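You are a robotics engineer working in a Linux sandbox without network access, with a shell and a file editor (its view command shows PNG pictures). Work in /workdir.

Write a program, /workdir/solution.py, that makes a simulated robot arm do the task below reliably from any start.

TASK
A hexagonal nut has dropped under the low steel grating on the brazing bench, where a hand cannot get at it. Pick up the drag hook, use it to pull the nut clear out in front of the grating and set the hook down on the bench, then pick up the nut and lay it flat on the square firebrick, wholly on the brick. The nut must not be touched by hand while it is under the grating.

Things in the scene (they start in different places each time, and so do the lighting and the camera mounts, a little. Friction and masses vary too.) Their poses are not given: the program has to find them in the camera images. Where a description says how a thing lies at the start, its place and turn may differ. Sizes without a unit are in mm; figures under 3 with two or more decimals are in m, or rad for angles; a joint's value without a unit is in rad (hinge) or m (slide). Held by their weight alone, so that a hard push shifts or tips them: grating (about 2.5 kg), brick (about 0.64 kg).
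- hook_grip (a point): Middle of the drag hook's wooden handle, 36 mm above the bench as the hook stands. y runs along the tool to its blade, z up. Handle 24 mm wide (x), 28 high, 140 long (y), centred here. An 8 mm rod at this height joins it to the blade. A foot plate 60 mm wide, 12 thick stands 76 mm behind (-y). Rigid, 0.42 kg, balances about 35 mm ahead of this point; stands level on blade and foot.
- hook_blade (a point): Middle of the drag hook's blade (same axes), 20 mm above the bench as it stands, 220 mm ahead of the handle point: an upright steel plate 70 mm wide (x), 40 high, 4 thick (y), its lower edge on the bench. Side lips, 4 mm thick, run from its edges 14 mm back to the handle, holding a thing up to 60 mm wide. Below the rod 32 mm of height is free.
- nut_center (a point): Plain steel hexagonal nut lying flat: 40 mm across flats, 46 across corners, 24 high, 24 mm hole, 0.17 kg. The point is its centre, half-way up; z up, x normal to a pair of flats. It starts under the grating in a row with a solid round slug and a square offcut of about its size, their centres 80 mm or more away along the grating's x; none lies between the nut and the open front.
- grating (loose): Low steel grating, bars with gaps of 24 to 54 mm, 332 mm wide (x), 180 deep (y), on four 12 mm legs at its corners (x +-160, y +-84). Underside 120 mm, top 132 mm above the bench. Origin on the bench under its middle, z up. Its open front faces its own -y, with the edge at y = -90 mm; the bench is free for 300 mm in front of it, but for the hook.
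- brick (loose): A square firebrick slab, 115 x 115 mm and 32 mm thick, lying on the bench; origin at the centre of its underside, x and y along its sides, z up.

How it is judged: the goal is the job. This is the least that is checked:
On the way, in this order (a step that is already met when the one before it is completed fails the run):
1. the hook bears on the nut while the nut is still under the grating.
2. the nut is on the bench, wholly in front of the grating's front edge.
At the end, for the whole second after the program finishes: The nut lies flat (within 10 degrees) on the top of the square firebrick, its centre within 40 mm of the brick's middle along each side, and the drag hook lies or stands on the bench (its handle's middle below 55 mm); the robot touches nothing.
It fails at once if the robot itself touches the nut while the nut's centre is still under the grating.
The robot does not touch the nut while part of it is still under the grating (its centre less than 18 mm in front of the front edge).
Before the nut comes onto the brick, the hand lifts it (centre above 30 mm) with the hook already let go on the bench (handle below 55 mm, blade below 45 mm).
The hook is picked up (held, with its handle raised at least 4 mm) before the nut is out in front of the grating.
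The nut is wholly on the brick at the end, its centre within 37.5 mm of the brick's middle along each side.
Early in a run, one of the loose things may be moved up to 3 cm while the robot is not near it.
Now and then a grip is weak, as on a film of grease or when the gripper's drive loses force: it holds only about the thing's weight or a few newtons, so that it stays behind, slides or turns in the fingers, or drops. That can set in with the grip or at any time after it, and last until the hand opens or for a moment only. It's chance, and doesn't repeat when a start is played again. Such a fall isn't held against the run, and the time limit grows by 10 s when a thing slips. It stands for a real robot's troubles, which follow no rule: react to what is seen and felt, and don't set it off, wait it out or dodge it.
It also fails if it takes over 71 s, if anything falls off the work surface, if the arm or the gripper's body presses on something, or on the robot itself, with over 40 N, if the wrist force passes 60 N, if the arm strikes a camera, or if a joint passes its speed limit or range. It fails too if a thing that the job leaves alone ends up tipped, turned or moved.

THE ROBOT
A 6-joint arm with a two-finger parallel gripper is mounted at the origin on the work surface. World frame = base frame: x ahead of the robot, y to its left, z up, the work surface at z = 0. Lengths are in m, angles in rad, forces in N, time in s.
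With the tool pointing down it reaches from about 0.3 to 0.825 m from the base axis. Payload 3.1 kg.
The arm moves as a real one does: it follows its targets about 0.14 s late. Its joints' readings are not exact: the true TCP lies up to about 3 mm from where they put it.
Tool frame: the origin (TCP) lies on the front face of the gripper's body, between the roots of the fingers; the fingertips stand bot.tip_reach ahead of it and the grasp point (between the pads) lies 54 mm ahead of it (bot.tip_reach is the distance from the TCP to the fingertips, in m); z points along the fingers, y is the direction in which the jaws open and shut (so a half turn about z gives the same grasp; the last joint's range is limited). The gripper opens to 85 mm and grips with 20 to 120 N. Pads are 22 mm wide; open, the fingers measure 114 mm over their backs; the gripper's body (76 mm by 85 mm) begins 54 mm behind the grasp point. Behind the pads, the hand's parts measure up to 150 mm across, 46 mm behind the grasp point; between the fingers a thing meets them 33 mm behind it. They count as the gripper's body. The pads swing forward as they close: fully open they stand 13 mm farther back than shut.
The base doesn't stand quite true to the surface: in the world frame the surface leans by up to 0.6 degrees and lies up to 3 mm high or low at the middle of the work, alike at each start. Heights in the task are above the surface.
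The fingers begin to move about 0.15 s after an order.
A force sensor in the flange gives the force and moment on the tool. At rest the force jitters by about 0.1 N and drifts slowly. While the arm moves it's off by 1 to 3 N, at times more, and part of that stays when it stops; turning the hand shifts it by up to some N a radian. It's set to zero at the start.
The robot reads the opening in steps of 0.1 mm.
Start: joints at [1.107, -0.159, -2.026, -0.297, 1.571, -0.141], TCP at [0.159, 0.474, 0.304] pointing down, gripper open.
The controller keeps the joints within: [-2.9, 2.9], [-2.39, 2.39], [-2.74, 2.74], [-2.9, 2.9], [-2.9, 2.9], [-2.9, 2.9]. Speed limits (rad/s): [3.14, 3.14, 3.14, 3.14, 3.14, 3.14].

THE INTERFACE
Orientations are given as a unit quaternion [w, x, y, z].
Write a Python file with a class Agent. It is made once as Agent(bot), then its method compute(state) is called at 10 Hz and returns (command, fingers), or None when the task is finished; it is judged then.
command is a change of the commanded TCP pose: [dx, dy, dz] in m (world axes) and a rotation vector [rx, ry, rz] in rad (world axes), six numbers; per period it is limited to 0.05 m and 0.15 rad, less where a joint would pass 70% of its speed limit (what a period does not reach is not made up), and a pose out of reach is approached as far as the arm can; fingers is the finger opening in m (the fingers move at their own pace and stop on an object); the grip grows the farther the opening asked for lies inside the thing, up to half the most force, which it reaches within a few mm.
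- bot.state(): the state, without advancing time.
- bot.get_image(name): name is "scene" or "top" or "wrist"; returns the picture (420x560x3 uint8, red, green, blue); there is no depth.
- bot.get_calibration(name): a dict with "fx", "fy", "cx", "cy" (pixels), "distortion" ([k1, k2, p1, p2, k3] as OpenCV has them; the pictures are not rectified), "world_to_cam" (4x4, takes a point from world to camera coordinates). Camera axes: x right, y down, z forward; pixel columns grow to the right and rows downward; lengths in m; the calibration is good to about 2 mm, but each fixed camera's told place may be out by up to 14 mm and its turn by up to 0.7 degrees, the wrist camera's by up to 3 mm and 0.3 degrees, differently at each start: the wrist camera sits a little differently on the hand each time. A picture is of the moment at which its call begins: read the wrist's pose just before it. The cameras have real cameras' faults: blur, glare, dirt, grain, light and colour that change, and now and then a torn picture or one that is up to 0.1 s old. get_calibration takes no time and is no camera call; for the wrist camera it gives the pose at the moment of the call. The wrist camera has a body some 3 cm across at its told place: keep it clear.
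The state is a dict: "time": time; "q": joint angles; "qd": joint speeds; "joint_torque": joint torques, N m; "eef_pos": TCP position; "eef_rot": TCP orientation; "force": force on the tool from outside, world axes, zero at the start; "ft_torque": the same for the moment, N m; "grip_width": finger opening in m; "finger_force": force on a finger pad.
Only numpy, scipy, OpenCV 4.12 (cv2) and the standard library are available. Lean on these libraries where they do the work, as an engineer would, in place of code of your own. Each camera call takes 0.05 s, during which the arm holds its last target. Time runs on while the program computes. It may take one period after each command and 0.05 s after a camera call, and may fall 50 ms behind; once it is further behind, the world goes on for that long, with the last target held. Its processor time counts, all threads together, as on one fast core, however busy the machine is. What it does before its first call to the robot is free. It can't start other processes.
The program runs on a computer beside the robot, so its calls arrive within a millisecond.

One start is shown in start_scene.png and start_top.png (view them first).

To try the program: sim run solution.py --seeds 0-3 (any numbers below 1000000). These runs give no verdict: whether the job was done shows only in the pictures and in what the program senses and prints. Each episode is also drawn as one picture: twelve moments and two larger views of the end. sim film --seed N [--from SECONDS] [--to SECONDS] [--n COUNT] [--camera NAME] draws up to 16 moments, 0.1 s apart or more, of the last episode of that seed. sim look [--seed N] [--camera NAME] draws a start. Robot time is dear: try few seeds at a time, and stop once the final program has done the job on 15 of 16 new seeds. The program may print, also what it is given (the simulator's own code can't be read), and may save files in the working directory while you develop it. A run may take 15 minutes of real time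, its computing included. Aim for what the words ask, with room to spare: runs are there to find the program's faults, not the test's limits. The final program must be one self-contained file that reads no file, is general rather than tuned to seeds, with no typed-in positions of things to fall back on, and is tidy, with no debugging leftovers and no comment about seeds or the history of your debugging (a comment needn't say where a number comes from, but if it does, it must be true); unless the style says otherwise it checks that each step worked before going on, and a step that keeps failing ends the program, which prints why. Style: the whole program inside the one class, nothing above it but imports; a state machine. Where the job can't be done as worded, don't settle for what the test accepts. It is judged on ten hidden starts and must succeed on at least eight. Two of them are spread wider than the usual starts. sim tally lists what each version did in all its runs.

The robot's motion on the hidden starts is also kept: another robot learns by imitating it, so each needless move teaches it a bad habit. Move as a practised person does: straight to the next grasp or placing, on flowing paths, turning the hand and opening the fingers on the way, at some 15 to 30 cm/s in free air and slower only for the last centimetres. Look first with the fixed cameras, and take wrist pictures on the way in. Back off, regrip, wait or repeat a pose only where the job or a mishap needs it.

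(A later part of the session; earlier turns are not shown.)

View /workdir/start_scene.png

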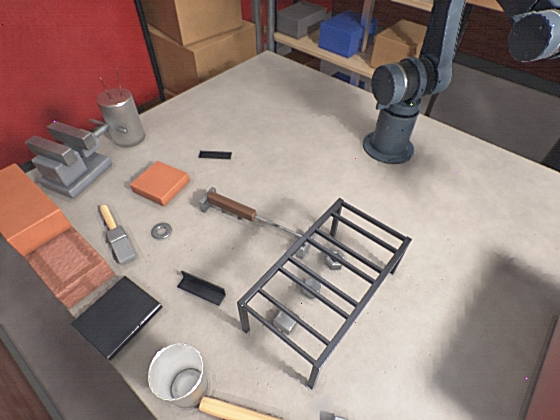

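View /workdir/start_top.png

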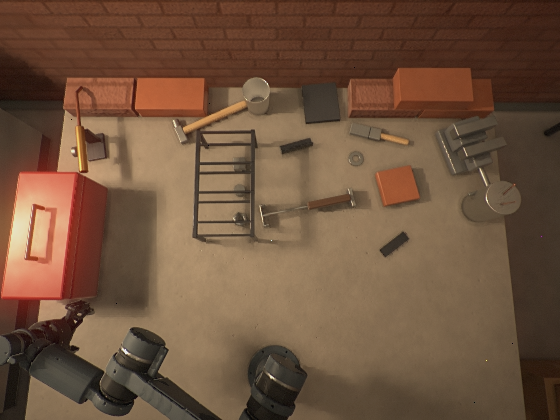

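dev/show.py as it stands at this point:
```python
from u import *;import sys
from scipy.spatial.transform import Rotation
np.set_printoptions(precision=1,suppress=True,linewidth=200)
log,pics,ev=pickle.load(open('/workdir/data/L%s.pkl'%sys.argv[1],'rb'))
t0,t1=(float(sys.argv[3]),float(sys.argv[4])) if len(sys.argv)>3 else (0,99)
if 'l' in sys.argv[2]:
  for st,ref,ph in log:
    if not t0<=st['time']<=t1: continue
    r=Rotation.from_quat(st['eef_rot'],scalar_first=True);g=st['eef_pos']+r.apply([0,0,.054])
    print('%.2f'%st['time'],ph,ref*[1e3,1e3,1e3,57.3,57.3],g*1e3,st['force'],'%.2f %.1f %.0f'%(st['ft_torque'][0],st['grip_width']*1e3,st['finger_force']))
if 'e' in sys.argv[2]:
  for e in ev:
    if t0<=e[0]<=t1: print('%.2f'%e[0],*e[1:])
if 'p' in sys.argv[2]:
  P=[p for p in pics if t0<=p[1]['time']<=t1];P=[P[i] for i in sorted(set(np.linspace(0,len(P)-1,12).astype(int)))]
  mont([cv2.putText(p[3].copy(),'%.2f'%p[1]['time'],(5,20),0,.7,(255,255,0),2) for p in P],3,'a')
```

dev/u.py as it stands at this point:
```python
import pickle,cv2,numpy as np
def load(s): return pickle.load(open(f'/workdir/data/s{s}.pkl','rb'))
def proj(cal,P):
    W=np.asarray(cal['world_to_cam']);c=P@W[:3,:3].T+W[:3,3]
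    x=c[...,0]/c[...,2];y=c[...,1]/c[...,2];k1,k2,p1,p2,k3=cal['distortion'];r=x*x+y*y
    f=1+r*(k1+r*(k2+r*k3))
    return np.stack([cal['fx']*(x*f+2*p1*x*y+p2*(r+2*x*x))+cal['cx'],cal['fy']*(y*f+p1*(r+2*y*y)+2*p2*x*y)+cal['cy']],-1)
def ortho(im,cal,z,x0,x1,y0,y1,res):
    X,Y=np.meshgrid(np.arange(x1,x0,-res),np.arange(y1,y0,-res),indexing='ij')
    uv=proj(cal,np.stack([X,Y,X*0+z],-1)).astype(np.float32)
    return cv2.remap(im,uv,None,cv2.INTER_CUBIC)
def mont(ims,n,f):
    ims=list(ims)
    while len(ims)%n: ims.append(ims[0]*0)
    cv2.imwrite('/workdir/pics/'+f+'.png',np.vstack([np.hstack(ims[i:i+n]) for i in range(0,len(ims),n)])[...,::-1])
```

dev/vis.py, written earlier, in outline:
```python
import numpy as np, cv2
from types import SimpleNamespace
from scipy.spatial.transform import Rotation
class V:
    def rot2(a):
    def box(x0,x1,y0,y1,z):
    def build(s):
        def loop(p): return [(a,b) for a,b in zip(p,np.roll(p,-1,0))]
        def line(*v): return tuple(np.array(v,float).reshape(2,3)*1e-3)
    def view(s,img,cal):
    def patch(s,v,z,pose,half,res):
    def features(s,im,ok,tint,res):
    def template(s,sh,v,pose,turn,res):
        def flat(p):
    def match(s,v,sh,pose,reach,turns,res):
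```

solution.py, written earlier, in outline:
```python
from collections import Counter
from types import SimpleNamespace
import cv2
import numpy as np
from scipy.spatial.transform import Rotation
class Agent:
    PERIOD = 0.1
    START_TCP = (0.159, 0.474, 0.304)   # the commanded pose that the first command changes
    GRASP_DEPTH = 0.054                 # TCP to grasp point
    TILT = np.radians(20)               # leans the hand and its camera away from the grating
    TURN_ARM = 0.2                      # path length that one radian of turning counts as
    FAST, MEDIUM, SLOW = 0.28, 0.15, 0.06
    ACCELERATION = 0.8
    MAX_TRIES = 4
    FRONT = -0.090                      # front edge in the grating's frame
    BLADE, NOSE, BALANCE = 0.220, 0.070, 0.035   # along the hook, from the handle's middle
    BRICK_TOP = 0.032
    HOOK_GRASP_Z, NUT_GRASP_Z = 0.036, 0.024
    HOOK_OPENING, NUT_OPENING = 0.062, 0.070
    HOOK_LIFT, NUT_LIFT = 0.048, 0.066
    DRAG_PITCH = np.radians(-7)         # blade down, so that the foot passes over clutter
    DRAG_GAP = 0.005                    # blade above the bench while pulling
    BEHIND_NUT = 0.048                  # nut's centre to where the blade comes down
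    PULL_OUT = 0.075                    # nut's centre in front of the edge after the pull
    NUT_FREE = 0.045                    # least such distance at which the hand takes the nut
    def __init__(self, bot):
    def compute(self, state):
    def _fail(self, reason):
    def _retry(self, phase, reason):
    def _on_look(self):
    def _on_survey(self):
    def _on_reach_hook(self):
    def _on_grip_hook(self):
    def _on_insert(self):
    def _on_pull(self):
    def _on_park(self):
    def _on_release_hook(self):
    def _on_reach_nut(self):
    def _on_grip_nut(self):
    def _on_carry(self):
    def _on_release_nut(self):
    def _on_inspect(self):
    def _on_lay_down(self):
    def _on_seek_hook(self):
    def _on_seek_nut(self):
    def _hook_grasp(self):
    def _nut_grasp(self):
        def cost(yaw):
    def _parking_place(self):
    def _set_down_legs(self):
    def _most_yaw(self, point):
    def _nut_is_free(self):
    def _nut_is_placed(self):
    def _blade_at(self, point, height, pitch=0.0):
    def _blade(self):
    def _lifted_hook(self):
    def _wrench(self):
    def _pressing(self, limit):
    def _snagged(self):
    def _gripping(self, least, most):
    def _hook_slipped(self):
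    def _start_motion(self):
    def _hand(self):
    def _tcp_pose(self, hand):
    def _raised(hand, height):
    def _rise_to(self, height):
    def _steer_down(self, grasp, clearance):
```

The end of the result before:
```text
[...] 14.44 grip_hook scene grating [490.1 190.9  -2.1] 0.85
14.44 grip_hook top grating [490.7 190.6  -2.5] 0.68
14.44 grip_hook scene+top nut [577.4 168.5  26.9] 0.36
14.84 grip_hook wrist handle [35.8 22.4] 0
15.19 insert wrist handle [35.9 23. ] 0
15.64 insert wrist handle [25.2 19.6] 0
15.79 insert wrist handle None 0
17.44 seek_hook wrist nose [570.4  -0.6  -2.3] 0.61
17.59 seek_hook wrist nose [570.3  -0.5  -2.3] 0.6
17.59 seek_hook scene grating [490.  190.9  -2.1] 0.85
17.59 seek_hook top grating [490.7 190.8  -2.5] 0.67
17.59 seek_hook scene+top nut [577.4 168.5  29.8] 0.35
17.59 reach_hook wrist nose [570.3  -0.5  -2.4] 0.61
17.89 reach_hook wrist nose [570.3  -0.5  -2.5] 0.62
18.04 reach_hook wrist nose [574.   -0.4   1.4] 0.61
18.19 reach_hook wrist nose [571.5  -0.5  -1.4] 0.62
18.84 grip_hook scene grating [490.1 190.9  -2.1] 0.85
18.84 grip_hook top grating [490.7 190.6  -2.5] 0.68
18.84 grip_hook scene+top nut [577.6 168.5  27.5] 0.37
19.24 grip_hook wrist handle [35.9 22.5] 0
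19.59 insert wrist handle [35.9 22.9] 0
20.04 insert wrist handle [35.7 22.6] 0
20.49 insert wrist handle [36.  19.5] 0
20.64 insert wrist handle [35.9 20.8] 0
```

```bash
cd /workdir; python3 dev/show.py 0 p 5 11.5; python3 dev/show.py 1 le 4.5 17
```

View /workdir/pics/a.png

View /workdir/pics/film_20_1.png

```text
4.52 grip_hook [670.3 -75.   36.   12.7  20. ] [670.2 -73.9  37.2] [ 2.4  1.  -1.3] -0.25 62.0 0
4.72 grip_hook [670.3 -75.   36.   12.7  20. ] [670.5 -71.7  36.4] [ 2.1  1.2 -1.3] -0.25 41.3 0
4.82 grip_hook [670.3 -75.   36.   12.7  20. ] [670.7 -71.9  36.6] [ 4.1  2.1 -0.1] -0.16 26.2 1
4.92 insert [670.3 -75.   40.   12.7  20. ] [670.9 -72.8  37. ] [2.5 1.7 0.7] -0.15 23.3 59
5.07 insert [670.3 -75.   51.9  12.7  20. ] [670.8 -73.4  36.9] [2.  2.3 0.8] -0.11 23.3 59
5.17 insert [669.  -73.5  67.5  12.5  20. ] [669.9 -73.8  37. ] [4.2 2.2 0.5] -0.28 23.3 59
5.27 insert [661.6 -65.4  80.6  11.9  20. ] [665.5 -74.1  40.7] [ 1.3  0.7 -9.1] -0.64 23.3 59
5.42 insert [648.2 -50.5  84.   10.8  20. ] [665.8 -73.6  61.9] [ 1.7  1.4 -7.8] -0.45 23.3 59
5.52 insert [633.5 -34.1  84.    9.5  20. ] [662.6 -72.8  76.9] [ 4.4  0.4 -2.4] -0.52 23.3 59
5.62 insert [618.8 -17.8  84.    8.3  20. ] [650.1 -65.6  82.1] [ 1.7 -1.8 -5.4] -0.80 23.3 59
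5.72 insert [604.1  -1.5  84.    7.   20. ] [636.6 -46.8  83.5] [ 1.6  0.6 -6.2] -0.46 23.3 59
5.87 insert [589.3  14.8  84.    5.8  20. ] [619.3 -20.7  83.8] [ 3.   3.2 -5.5] -0.13 23.3 59
5.97 insert [576.6  29.1  83.7   4.7  19.8] [607.2 -12.6  84. ] [ 1.4  0.1 -5.7] -0.50 23.3 59
6.07 insert [570.9  37.3  79.6   4.2  17.3] [593.5   0.8  84. ] [ 2.2 -0.2 -4.7] -0.46 23.3 59
6.17 insert [570.5  40.2  74.1   4.2  14. ] [581.5  18.8  83.8] [ 1.5  1.1 -4.8] -0.24 23.3 59
6.32 insert [570.5  41.   70.    4.2  13. ] [572.2  33.4  79.9] [ 0.9 -1.3 -6. ] -0.67 23.3 59
6.42 insert [570.5  41.   64.3   4.2  13. ] [571.9  33.7  78.7] [ 1.2  0.4 -4.5] -0.38 23.3 59
6.52 insert [570.5  41.   62.5   4.2  13. ] [572.4  37.5  76.1] [ 1.7  0.1 -3.9] -0.33 23.3 59
6.62 pull [570.7  37.   62.5   4.2  13. ] [570.9  40.1  69.1] [ 1.3  0.5 -5.6] -0.38 23.3 59
6.77 pull [571.3  29.1  62.5   4.2  13. ] [570.4  40.3  64.1] [ 1.6  0.6 -4.6] -0.28 23.3 59
6.87 pull [571.9  21.1  62.5   4.2  13. ] [570.2  39.7  63.1] [ 1.9  2.5 -4.9] -0.17 23.3 59
6.97 pull [572.5  12.7  62.5   4.2  13. ] [570.5  33.2  62.6] [ 1.5  1.6 -4.4] -0.25 23.3 59
7.12 pull [573.5  -0.9  62.5   4.2  13. ] [569.2  22.4  60.4] [ 0.6  1.6 -5.1] -0.32 23.3 59
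7.22 pull [574.6 -15.9  62.5   4.2  13. ] [570.6  15.9  61.2] [ 1.7  3.2 -5.1] -0.10 23.3 59
7.32 pull [575.7 -30.8  62.5   4.2  13. ] [572.1   3.1  61.7] [ 1.1  1.1 -4.7] -0.22 23.3 59
7.42 pull [576.8 -45.8  62.5   4.2  13. ] [573.6 -11.6  62. ] [ 1.2  1.6 -5.2] -0.18 23.3 59
7.57 pull [577.9 -60.7  62.5   4.2  13. ] [575.  -32.5  62.3] [ 1.1  1.  -5. ] -0.26 23.3 59
7.67 pull [579.  -75.7  62.5   4.2  13. ] [576.  -43.2  62.2] [ 1.4  0.7 -5.1] -0.22 23.3 59
7.77 pull [580.1 -90.7  62.5   4.2  13. ] [577.4 -55.   62.3] [ 1.7  2.6 -4.2] 0.02 23.3 59
7.87 pull [ 581.2 -105.3   62.5    4.2   13. ] [578.5 -71.   62.4] [ 1.4  1.7 -5.2] -0.22 23.3 59
8.02 pull [ 581.8 -114.    62.5    4.2   13. ] [579.4 -91.9  62.4] [ 1.2  1.6 -4.4] -0.25 23.3 59
8.12 pull [ 581.9 -115.8   62.5    4.2   13. ] [ 580.2 -102.7   62.3] [ 1.5  1.6 -4.8] -0.23 23.3 59
8.22 pull [ 581.9 -115.8   62.5    4.2   13. ] [ 580.9 -112.    62.4] [ 1.7  1.6 -5.9] -0.27 23.3 59
8.32 park [ 581.8 -114.6   65.1    4.2   13.8] [ 580.7 -118.    62.4] [ 1.3  0.7 -5. ] -0.26 23.3 59
8.47 park [ 581.6 -111.1   72.6    4.2   16.3] [ 581.  -116.6   62.3] [ 1.6  0.8 -4.8] -0.28 23.3 59
8.57 park [ 576.4 -107.3   81.4    4.2   19.1] [ 580.6 -112.1   61.7] [ 2.   0.3 -5.8] -0.38 23.3 59
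8.67 park [ 561.  -107.    84.     4.2   20. ] [ 579.5 -106.3   65.5] [ 1.9  2.  -6.2] -0.22 23.3 59
8.82 park [ 537.  -108.5   84.     4.2   20. ] [ 575.6 -104.9   76.7] [ 2.   0.  -7.3] -0.45 23.3 59
8.92 park [ 509.8 -110.1   84.     4.2   20. ] [ 566.3 -105.7   83.9] [ 2.8  0.9 -4.6] -0.43 23.3 59
9.02 park [ 490.  -111.3   80.6    4.2   20. ] [ 544.6 -106.9   84.5] [ 2.2 -0.1 -6.1] -0.47 23.3 59
9.12 park [ 481.6 -111.8   67.7    4.2   20. ] [ 519.4 -107.7   83.9] [ 1.1  0.4 -5. ] -0.47 23.3 59
9.27 park [ 481.4 -111.8   52.6    4.2   20. ] [ 495.2 -109.9   80.7] [ 1.3  0.6 -4.6] -0.49 23.3 59
9.47 park [ 481.4 -111.8   42.5    4.2   20. ] [ 484.7 -111.2   69.9] [ 1.4  0.6 -3.4] -0.43 23.3 59
9.57 park [ 481.4 -111.8   37.2    4.2   20. ] [ 484.1 -111.2   59.9] [ 1.5  0.9 -5.2] -0.45 23.3 59
9.67 park [ 481.4 -111.8   36.     4.2   20. ] [ 483.2 -111.1   49.1] [ 1.9  0.4 -5.8] -0.48 23.3 59
9.77 release_hook [ 481.4 -111.8   36.     4.2   20. ] [ 482.7 -111.3   41.9] [ 1.4  0.4 -5.2] -0.48 23.3 59
9.87 release_hook [ 481.4 -111.8   36.     4.2   20. ] [ 482.1 -111.4   38.4] [ 1.7  0.3 -5.6] -0.48 23.3 59
9.97 release_hook [ 481.4 -111.8   36.     4.2   20. ] [ 482.3 -111.7   37.8] [ 1.6  0.8 -1.5] -0.23 29.2 0
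10.07 reach_nut [ 481.4 -111.8   40.     4.2   20. ] [ 482.3 -112.    37.6] [ 1.6  0.7 -1.6] -0.27 44.0 0
10.17 reach_nut [ 481.4 -111.8   52.     4.2   20. ] [ 482.3 -112.1   37.5] [ 1.7  0.6 -0.9] -0.26 58.9 0
10.27 reach_nut [ 482.5 -110.    71.7    4.3   20. ] [ 480.6 -111.6   38. ] [ 1.8  0.1 -2.3] -0.29 69.8 0
10.37 reach_nut [ 488.4 -100.3   88.2    5.2   20. ] [ 478.  -110.2   45.7] [ 1.4  0.3 -2.2] -0.30 70.0 0
10.47 reach_nut [499.5 -82.4  94.7   6.7  20. ] [ 478.4 -109.8   61.2] [ 1.6  0.2 -1.6] -0.29 70.0 0
10.57 reach_nut [513.7 -59.3  94.6   8.7  20. ] [ 483.3 -107.8   77.7] [ 0.4 -2.9 -1.3] -0.47 70.0 0
10.72 reach_nut [524.4 -42.1  94.1   8.3  20. ] [496.1 -83.5  89.4] [ 0.9  0.5 -1.9] -0.26 70.0 0
10.87 reach_nut [534.5 -26.6  92.7   3.5  20. ] [510.5 -62.1  93.9] [ 1.1  0.3 -0.8] -0.28 70.0 0
11.02 reach_nut [543.7 -12.9  90.9  -2.9  20. ] [521.5 -42.8  93.1] [ 1.7  1.2 -0.9] -0.21 70.0 0
11.17 reach_nut [552.8   0.8  89.1  -9.4  20. ] [533.8 -28.2  93.5] [ 1.1 -0.2 -1.5] -0.27 70.0 0
11.32 reach_nut [561.9  14.5  87.2 -15.8  20. ] [544.8 -14.8  93.4] [ 0.8  1.3 -0.9] -0.26 70.0 0
11.47 reach_nut [569.8  26.4  82.  -21.5  20. ] [554.   -0.8  91.6] [ 0.9 -1.3 -1.8] -0.28 70.0 0
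11.62 reach_nut [575.1  34.3  69.8 -25.2  20. ] [563.2  12.4  89.5] [-1.2 -1.4 -1.2] -0.25 70.0 0
11.72 reach_nut [575.9  35.6  54.3 -25.8  20. ] [570.2  22.5  85.5] [-0.2 -2.2 -0.2] -0.23 70.0 0
11.82 reach_nut [575.9  35.6  39.7 -25.8  20. ] [575.3  31.4  75.1] [-0.3 -0.4 -0.4] -0.18 70.0 0
11.92 reach_nut [575.9  35.6  31.1 -25.8  20. ] [577.3  34.8  60.9] [-0.8 -0.6 -0.7] -0.22 70.0 0
12.02 reach_nut [575.9  35.6  25.5 -25.8  20. ] [577.5  35.6  46.5] [ 0.1 -1.8 -1.8] -0.24 70.0 0
12.12 reach_nut [575.9  35.6  24.  -25.8  20. ] [577.2  35.8  36. ] [-0.7 -0.9 -1.8] -0.24 70.0 0
12.22 grip_nut [575.9  35.6  24.  -25.8  20. ] [576.8  35.7  29. ] [-0.8 -1.  -1.2] -0.24 70.0 0
12.32 grip_nut [575.9  35.6  24.  -25.8  20. ] [576.6  35.7  26. ] [-1.  -1.5 -1.1] -0.24 70.0 0
12.52 grip_nut [575.9  35.6  24.  -25.8  20. ] [576.   35.7  24.6] [-1.2 -1.1 -0.5] -0.23 49.5 0
12.62 carry [575.9  35.6  28.  -25.8  20. ] [576.3  35.4  24.8] [ 0.4 -2.  -0.7] -0.39 38.6 64
12.72 carry [575.9  35.6  40.  -25.8  20. ] [576.2  35.4  24.8] [-1.3 -1.2  1.8] -0.10 38.6 65
12.82 carry [575.8  34.9  60.  -25.9  20. ] [574.6  35.6  25.1] [-0.5 -1.3 -4.2] -0.38 38.6 65
12.92 carry [574.7  26.4  79.5 -26.4  20. ] [573.7  35.8  33.9] [-0.5 -1.3 -3.8] -0.38 38.6 65
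13.02 carry [572.4   8.2  89.  -27.6  20. ] [574.3  35.7  51.6] [-1.2 -1.3 -3.5] -0.30 38.6 65
13.12 carry [569.1 -18.   90.  -29.4  20. ] [574.2  30.3  70.6] [-0.6  0.9 -1.9] -0.20 38.6 65
13.22 carry [565.6 -45.1  90.  -31.2  20. ] [572.7  15.   82.8] [ 0.3 -0.1 -1.4] -0.19 38.6 65
13.32 carry [562.1 -72.2  90.  -33.   20. ] [569.6  -8.4  86.6] [-0.3  0.2 -2.9] -0.28 38.6 65
13.42 carry [558.6 -99.2  90.  -34.8  20. ] [566.1 -34.9  87.1] [-1.7 -1.9 -3.6] -0.37 38.6 65
13.52 carry [ 555.2 -126.3   90.   -36.5   20. ] [562.4 -61.6  86.9] [-1.3 -1.4 -3.2] -0.32 38.6 65
13.62 carry [ 551.7 -153.4   90.   -38.3   20. ] [556.8 -87.7  84.7] [-2.1 -1.7 -3.4] -0.32 38.6 65
13.72 carry [ 548.2 -180.4   90.   -40.1   20. ] [ 552.6 -114.2   84.7] [-2.5 -1.5 -4.1] -0.30 38.6 65
13.82 carry [ 544.8 -207.5   90.   -41.9   20. ] [ 550.3 -141.5   87.4] [-1.  -2.3 -3.7] -0.28 38.6 65
13.92 carry [ 541.3 -234.6   90.   -43.7   20. ] [ 546.9 -168.4   87.7] [-2.5 -1.2 -3. ] -0.29 38.6 65
14.02 carry [ 537.8 -261.7   90.   -45.5   20. ] [ 543.7 -195.3   87.7] [-2.3 -1.9 -3.7] -0.28 38.6 65
14.12 carry [ 534.4 -288.7   90.   -47.3   20. ] [ 540.4 -222.3   87.7] [-2.3 -1.3 -3.4] -0.26 38.6 65
14.22 carry [ 530.9 -315.8   90.   -49.1   20. ] [ 537.2 -249.2   87.7] [-3.  -1.8 -2.7] -0.27 38.6 65
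14.32 carry [ 527.4 -342.9   90.   -50.9   20. ] [ 533.9 -276.2   87.6] [-3.2 -1.  -3. ] -0.26 38.6 65
14.42 carry [ 524.  -369.2   89.4  -52.6   20. ] [ 530.7 -303.1   87.6] [-3.5 -1.4 -3.9] -0.25 38.6 65
14.52 carry [ 521.5 -388.8   84.4  -53.9   20. ] [ 527.4 -330.1   87.5] [-4.1 -0.7 -3.1] -0.25 38.6 65
14.67 carry [ 520.9 -394.    71.6  -54.3   20. ] [ 520.4 -366.6   86.9] [-3.4 -1.4 -2.5] -0.22 38.6 65
14.82 carry [ 520.9 -394.    60.8  -54.3   20. ] [ 519.1 -386.5   82.7] [-3.8 -2.4 -1.5] -0.28 38.6 65
14.92 carry [ 520.9 -394.    56.5  -54.3   20. ] [ 518.8 -391.    72.5] [-4.2 -1.6 -2.9] -0.26 38.6 65
15.02 carry [ 520.9 -394.    56.   -54.3   20. ] [ 519.  -392.3   62.1] [-3.9 -2.3 -3.5] -0.23 38.6 65
15.12 carry [ 520.9 -394.    56.   -54.3   20. ] [ 519.5 -392.6   56.7] [-4.3 -1.9 -3.2] -0.24 38.6 65
15.22 release_nut [ 520.9 -394.    56.   -54.3   20. ] [ 520.  -393.2   55.5] [-4.  -1.5 -3.5] -0.22 38.6 65
15.32 release_nut [ 520.9 -394.    56.   -54.3   20. ] [ 520.5 -393.7   56.1] [-3.8 -1.3 -3.4] -0.22 38.6 65
15.42 release_nut [ 520.9 -394.    56.   -54.3   20. ] [ 520.7 -393.8   56.4] [-3.7 -1.6 -1.2] -0.16 44.6 0
15.52 inspect [ 520.9 -394.    60.   -54.3   20. ] [ 521.  -394.    56.7] [-3.9 -1.6 -1.6] -0.15 59.2 0
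15.62 inspect [ 520.9 -394.    72.   -54.3   20. ] [ 521.  -394.1   56.8] [-3.9 -1.7 -1.4] -0.15 69.8 0
15.72 inspect [ 520.9 -394.    91.4  -54.3   20. ] [ 520.3 -393.3   56.8] [-4.2 -1.3 -3. ] -0.16 70.0 0
15.82 inspect [ 520.9 -394.   107.2  -54.3   20. ] [ 519.9 -392.8   65.7] [-4.2 -1.3 -3.6] -0.16 70.0 0
15.92 inspect [ 520.9 -394.   114.7  -54.3   20. ] [ 520.8 -393.7   83.8] [-3.3 -1.5 -1.5] -0.16 70.0 0
16.07 inspect [ 520.9 -394.   116.   -54.3   20. ] [ 521.4 -394.3  104.5] [-4.  -2.  -1.4] -0.15 70.0 0
16.22 done [ 520.9 -394.   116.   -54.3   20. ] [ 520.9 -393.6  112.6] [-4.1 -1.8 -1. ] -0.16 70.0 0
4.52 grip_hook scene grating [560.4 198.3   4.4] 0.56
4.52 grip_hook top grating [563.  206.9   4.2] 0.53
4.52 grip_hook scene+top nut [560.  167.3  12. ] 0.48
4.92 grip_hook wrist handle [28.7 22. ] 0
5.27 insert wrist handle [28.7 22.1] 0
5.72 insert wrist handle [28.7 22.2] 0
6.17 insert wrist handle [28.7 22. ] 0
6.62 insert wrist handle [28.4 21. ] 0
6.97 pull wrist handle [28.3 21.1] 0
7.42 pull wrist handle [28.6 21.9] 0
7.87 pull wrist handle [28.6 22. ] 0
8.32 pull wrist handle [28.8 22.5] 0
8.67 park wrist handle [28.8 22.5] 0
9.12 park wrist handle [28.8 22.5] 0
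9.27 park scene grating [560.4 198.5   4.5] 0.54
9.27 park top grating [560.7 198.3   4.2] 0.54
9.27 park scene+top nut [573.5  36.   33.8] 0.95
10.57 reach_nut wrist nut [576.2  35.2  34.6] 0.8
10.72 reach_nut wrist nut [575.8  35.8  34. ] 1.17
10.87 reach_nut wrist nut [575.5  35.   32.9] 1.1
11.02 reach_nut wrist nut [575.5  34.6  34. ] 1.19
11.17 reach_nut wrist nut [575.3  34.4  33.9] 1.16
11.32 reach_nut wrist nut [574.9  34.5  34.1] 1.19
11.47 reach_nut wrist nut [574.7  34.5  34.3] 1.15
12.32 grip_nut top brick [ 520.9 -394.    80.6] 1.04
12.32 grip_nut scene brick [ 524.8 -391.4   79.7] 0.93
14.52 carry wrist brick [ 523.  -393.7   80.5] 0.13
14.67 carry wrist brick [ 521.  -404.    79.5] 0.3
15.92 inspect wrist nut [ 518.7 -392.5   65.2] 1.15
16.07 inspect wrist nut [ 518.8 -392.6   65.2] 1.19
16.22 inspect wrist nut [ 518.8 -392.6   65.2] 1.19
```

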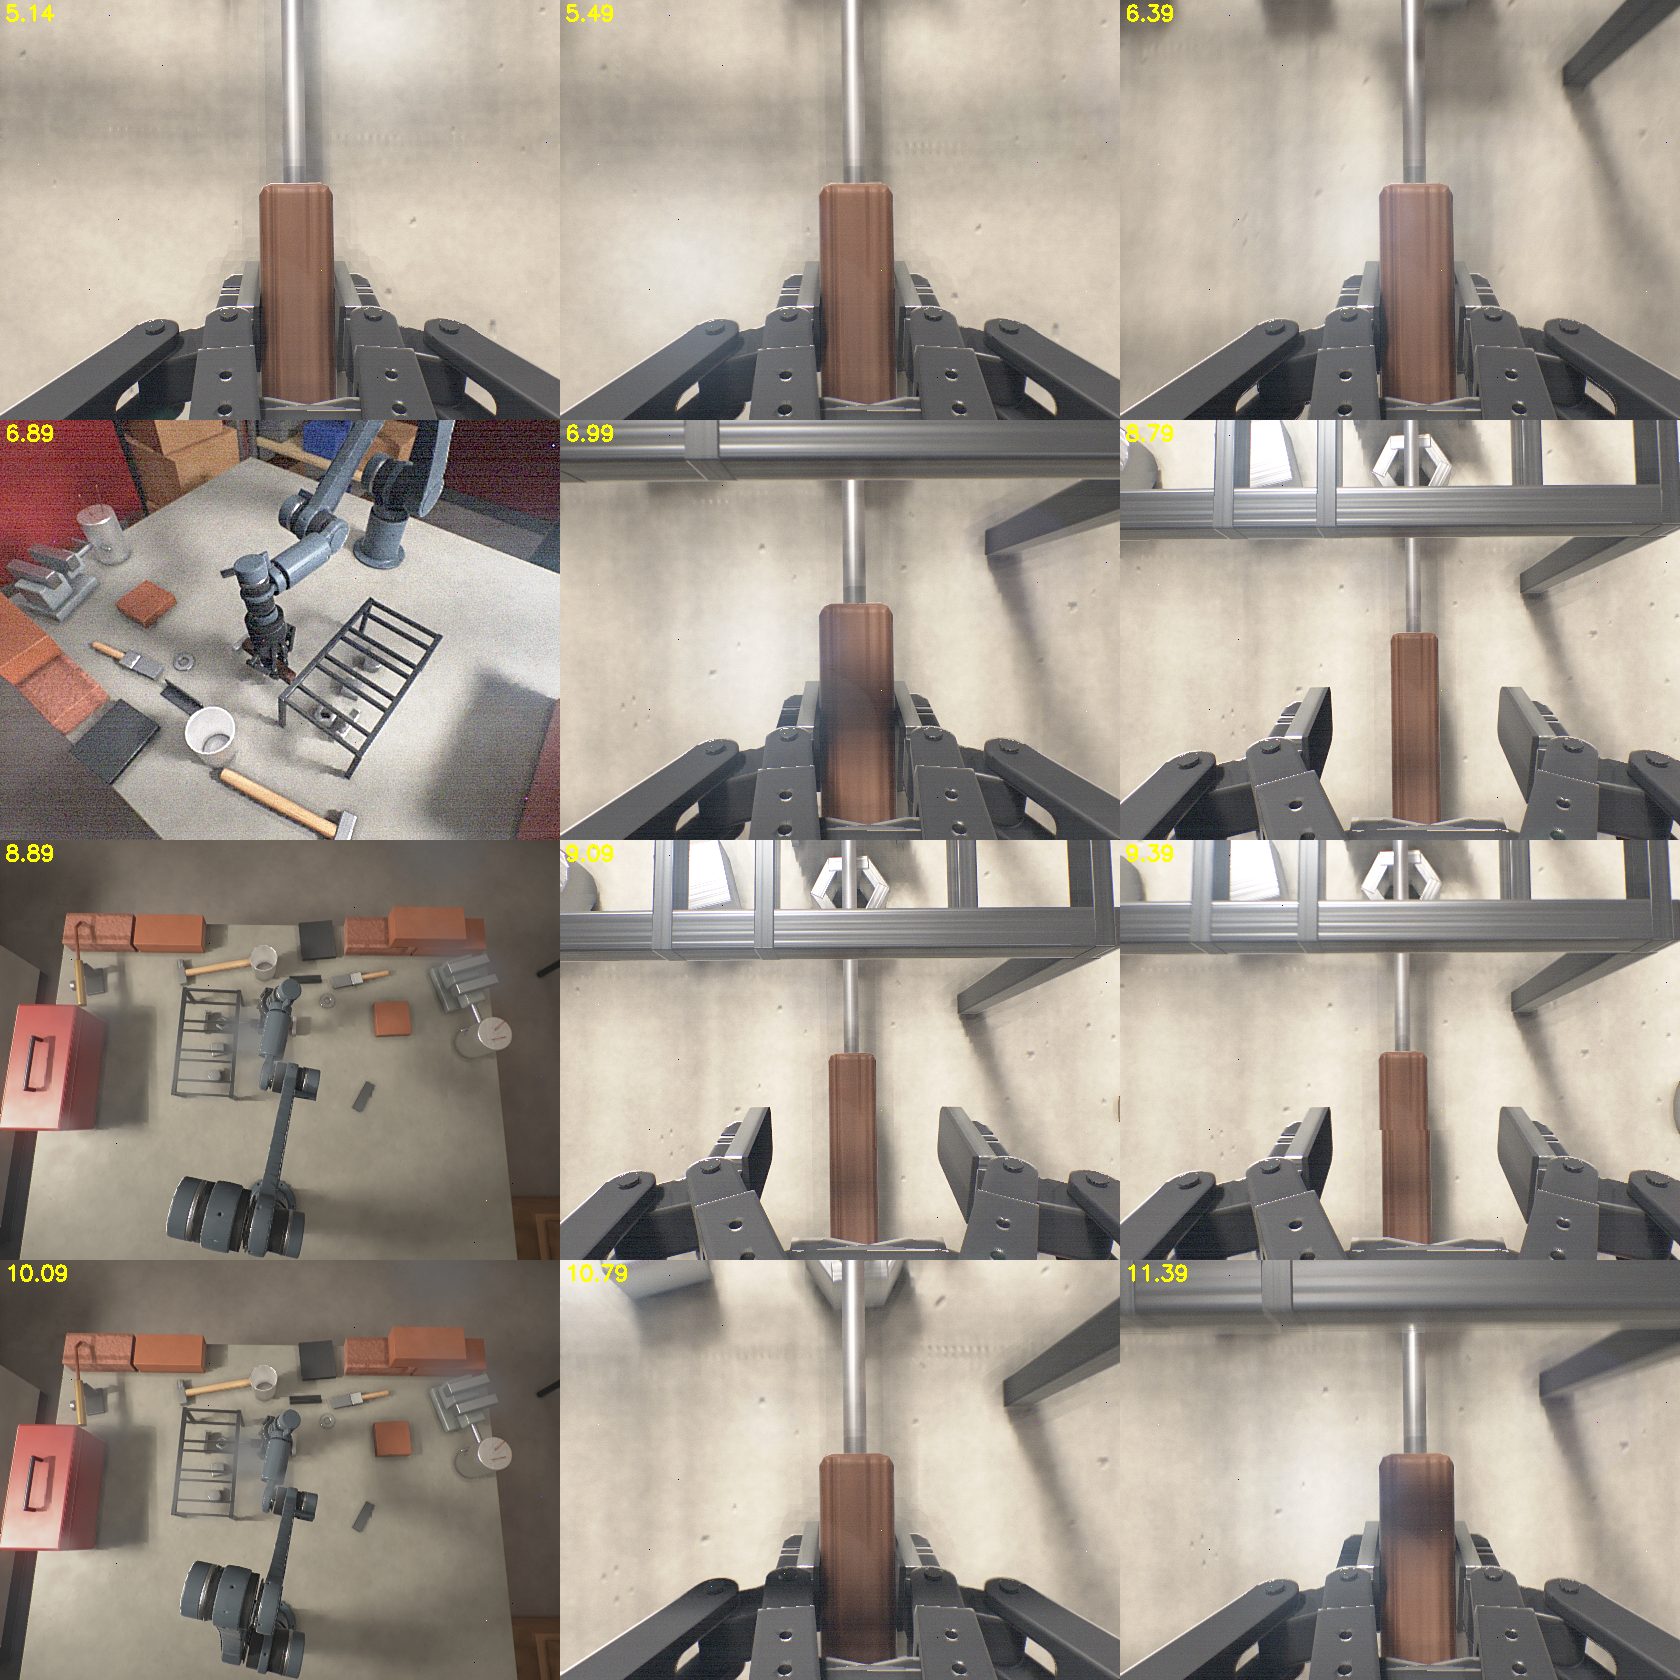

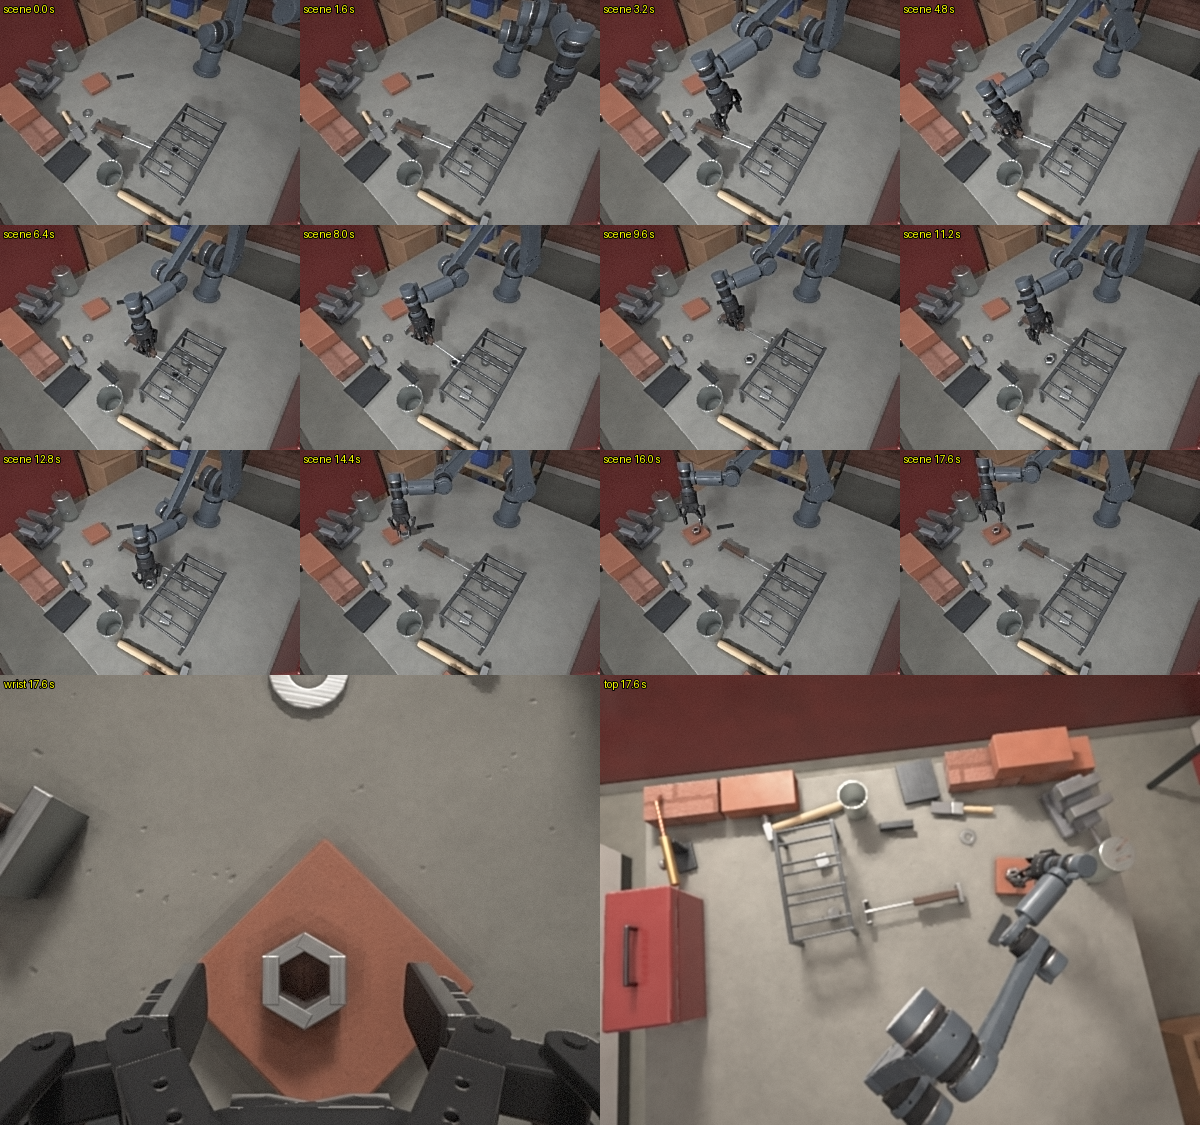

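```bash
cd /workdir; python3 dev/show.py 1 e 0 4.6; cat > dev/t5.py <<'E'
from u import *;import sys;sys.path.insert(0,'/workdir');from solution import Agent;from vis import draw
a=Agent(None);A=[]
for k in (0,1):
    log,pics,ev=pickle.load(open(f'/workdir/data/L{k}.pkl','rb'))
    for e in [e for e in ev if e[3]=='nose'][:6]:
        p=min([p for p in pics if p[0]=='wrist'],key=lambda p:abs(p[1]['time']-e[0]));im=cv2.resize(p[3],None,fx=2,fy=2)
        draw(im,p[2],a.shapes['nose'],e[4]/[1e3,1e3,57.3],k=2);A.append(im[200:,440:760])
mont(A,6,'a')
E
python3 dev/t5.py
```

View /workdir/pics/a.png

```text
1.87 survey wrist grating [559.5 198.8   4.3] 0.13
1.87 survey wrist nut [536.9 163.3  13.9] 0.29
2.02 survey wrist grating [559.9 199.3   5.2] 0.22
2.02 survey wrist nut [561.3 166.5  15.4] 0.49
2.17 survey wrist grating [560.2 200.    4.7] 0.24
2.17 survey wrist nut [561.7 166.5  17. ] 0.63
2.32 survey wrist grating [560.6 198.4   4.3] 0.3
2.32 survey wrist nut [561.6 166.3  17.8] 0.72
2.47 survey wrist grating [560.5 198.5   4.1] 0.25
2.47 survey wrist nut [561.6 166.2  15.3] 1.01
2.62 survey wrist grating [560.4 199.8   4.7] 0.24
2.62 survey wrist nut [561.3 165.7  16.8] 1.03
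2.77 survey wrist grating [561.2 196.7   4.9] 0.21
2.77 survey wrist nut [561.2 165.2  16.6] 1.04
2.92 survey wrist grating [562.  187.9   5. ] 0.14
2.92 survey wrist nut [561.1 164.8  17.1] 1.0
3.07 survey wrist grating [561.5 196.5   4.7] 0.11
3.07 survey wrist nut [561.1 164.6  18.4] 0.59
3.22 survey scene grating [562.8 206.8   4.7] 0.56
3.22 reach_hook wrist nose [ 677.5 -107.3   12.6] 0.54
3.42 reach_hook wrist nose [ 678.3 -110.3   12.7] 0.68
3.57 reach_hook wrist nose [ 683.2 -109.7   16.6] 0.72
3.72 reach_hook wrist nose [ 680.9 -110.9   14.7] 0.72
3.87 reach_hook wrist nose [ 681.1 -111.5   14.8] 0.68
4.52 grip_hook scene grating [560.4 198.3   4.4] 0.56
4.52 grip_hook top grating [563.  206.9   4.2] 0.53
4.52 grip_hook scene+top nut [560.  167.3  12. ] 0.48
```

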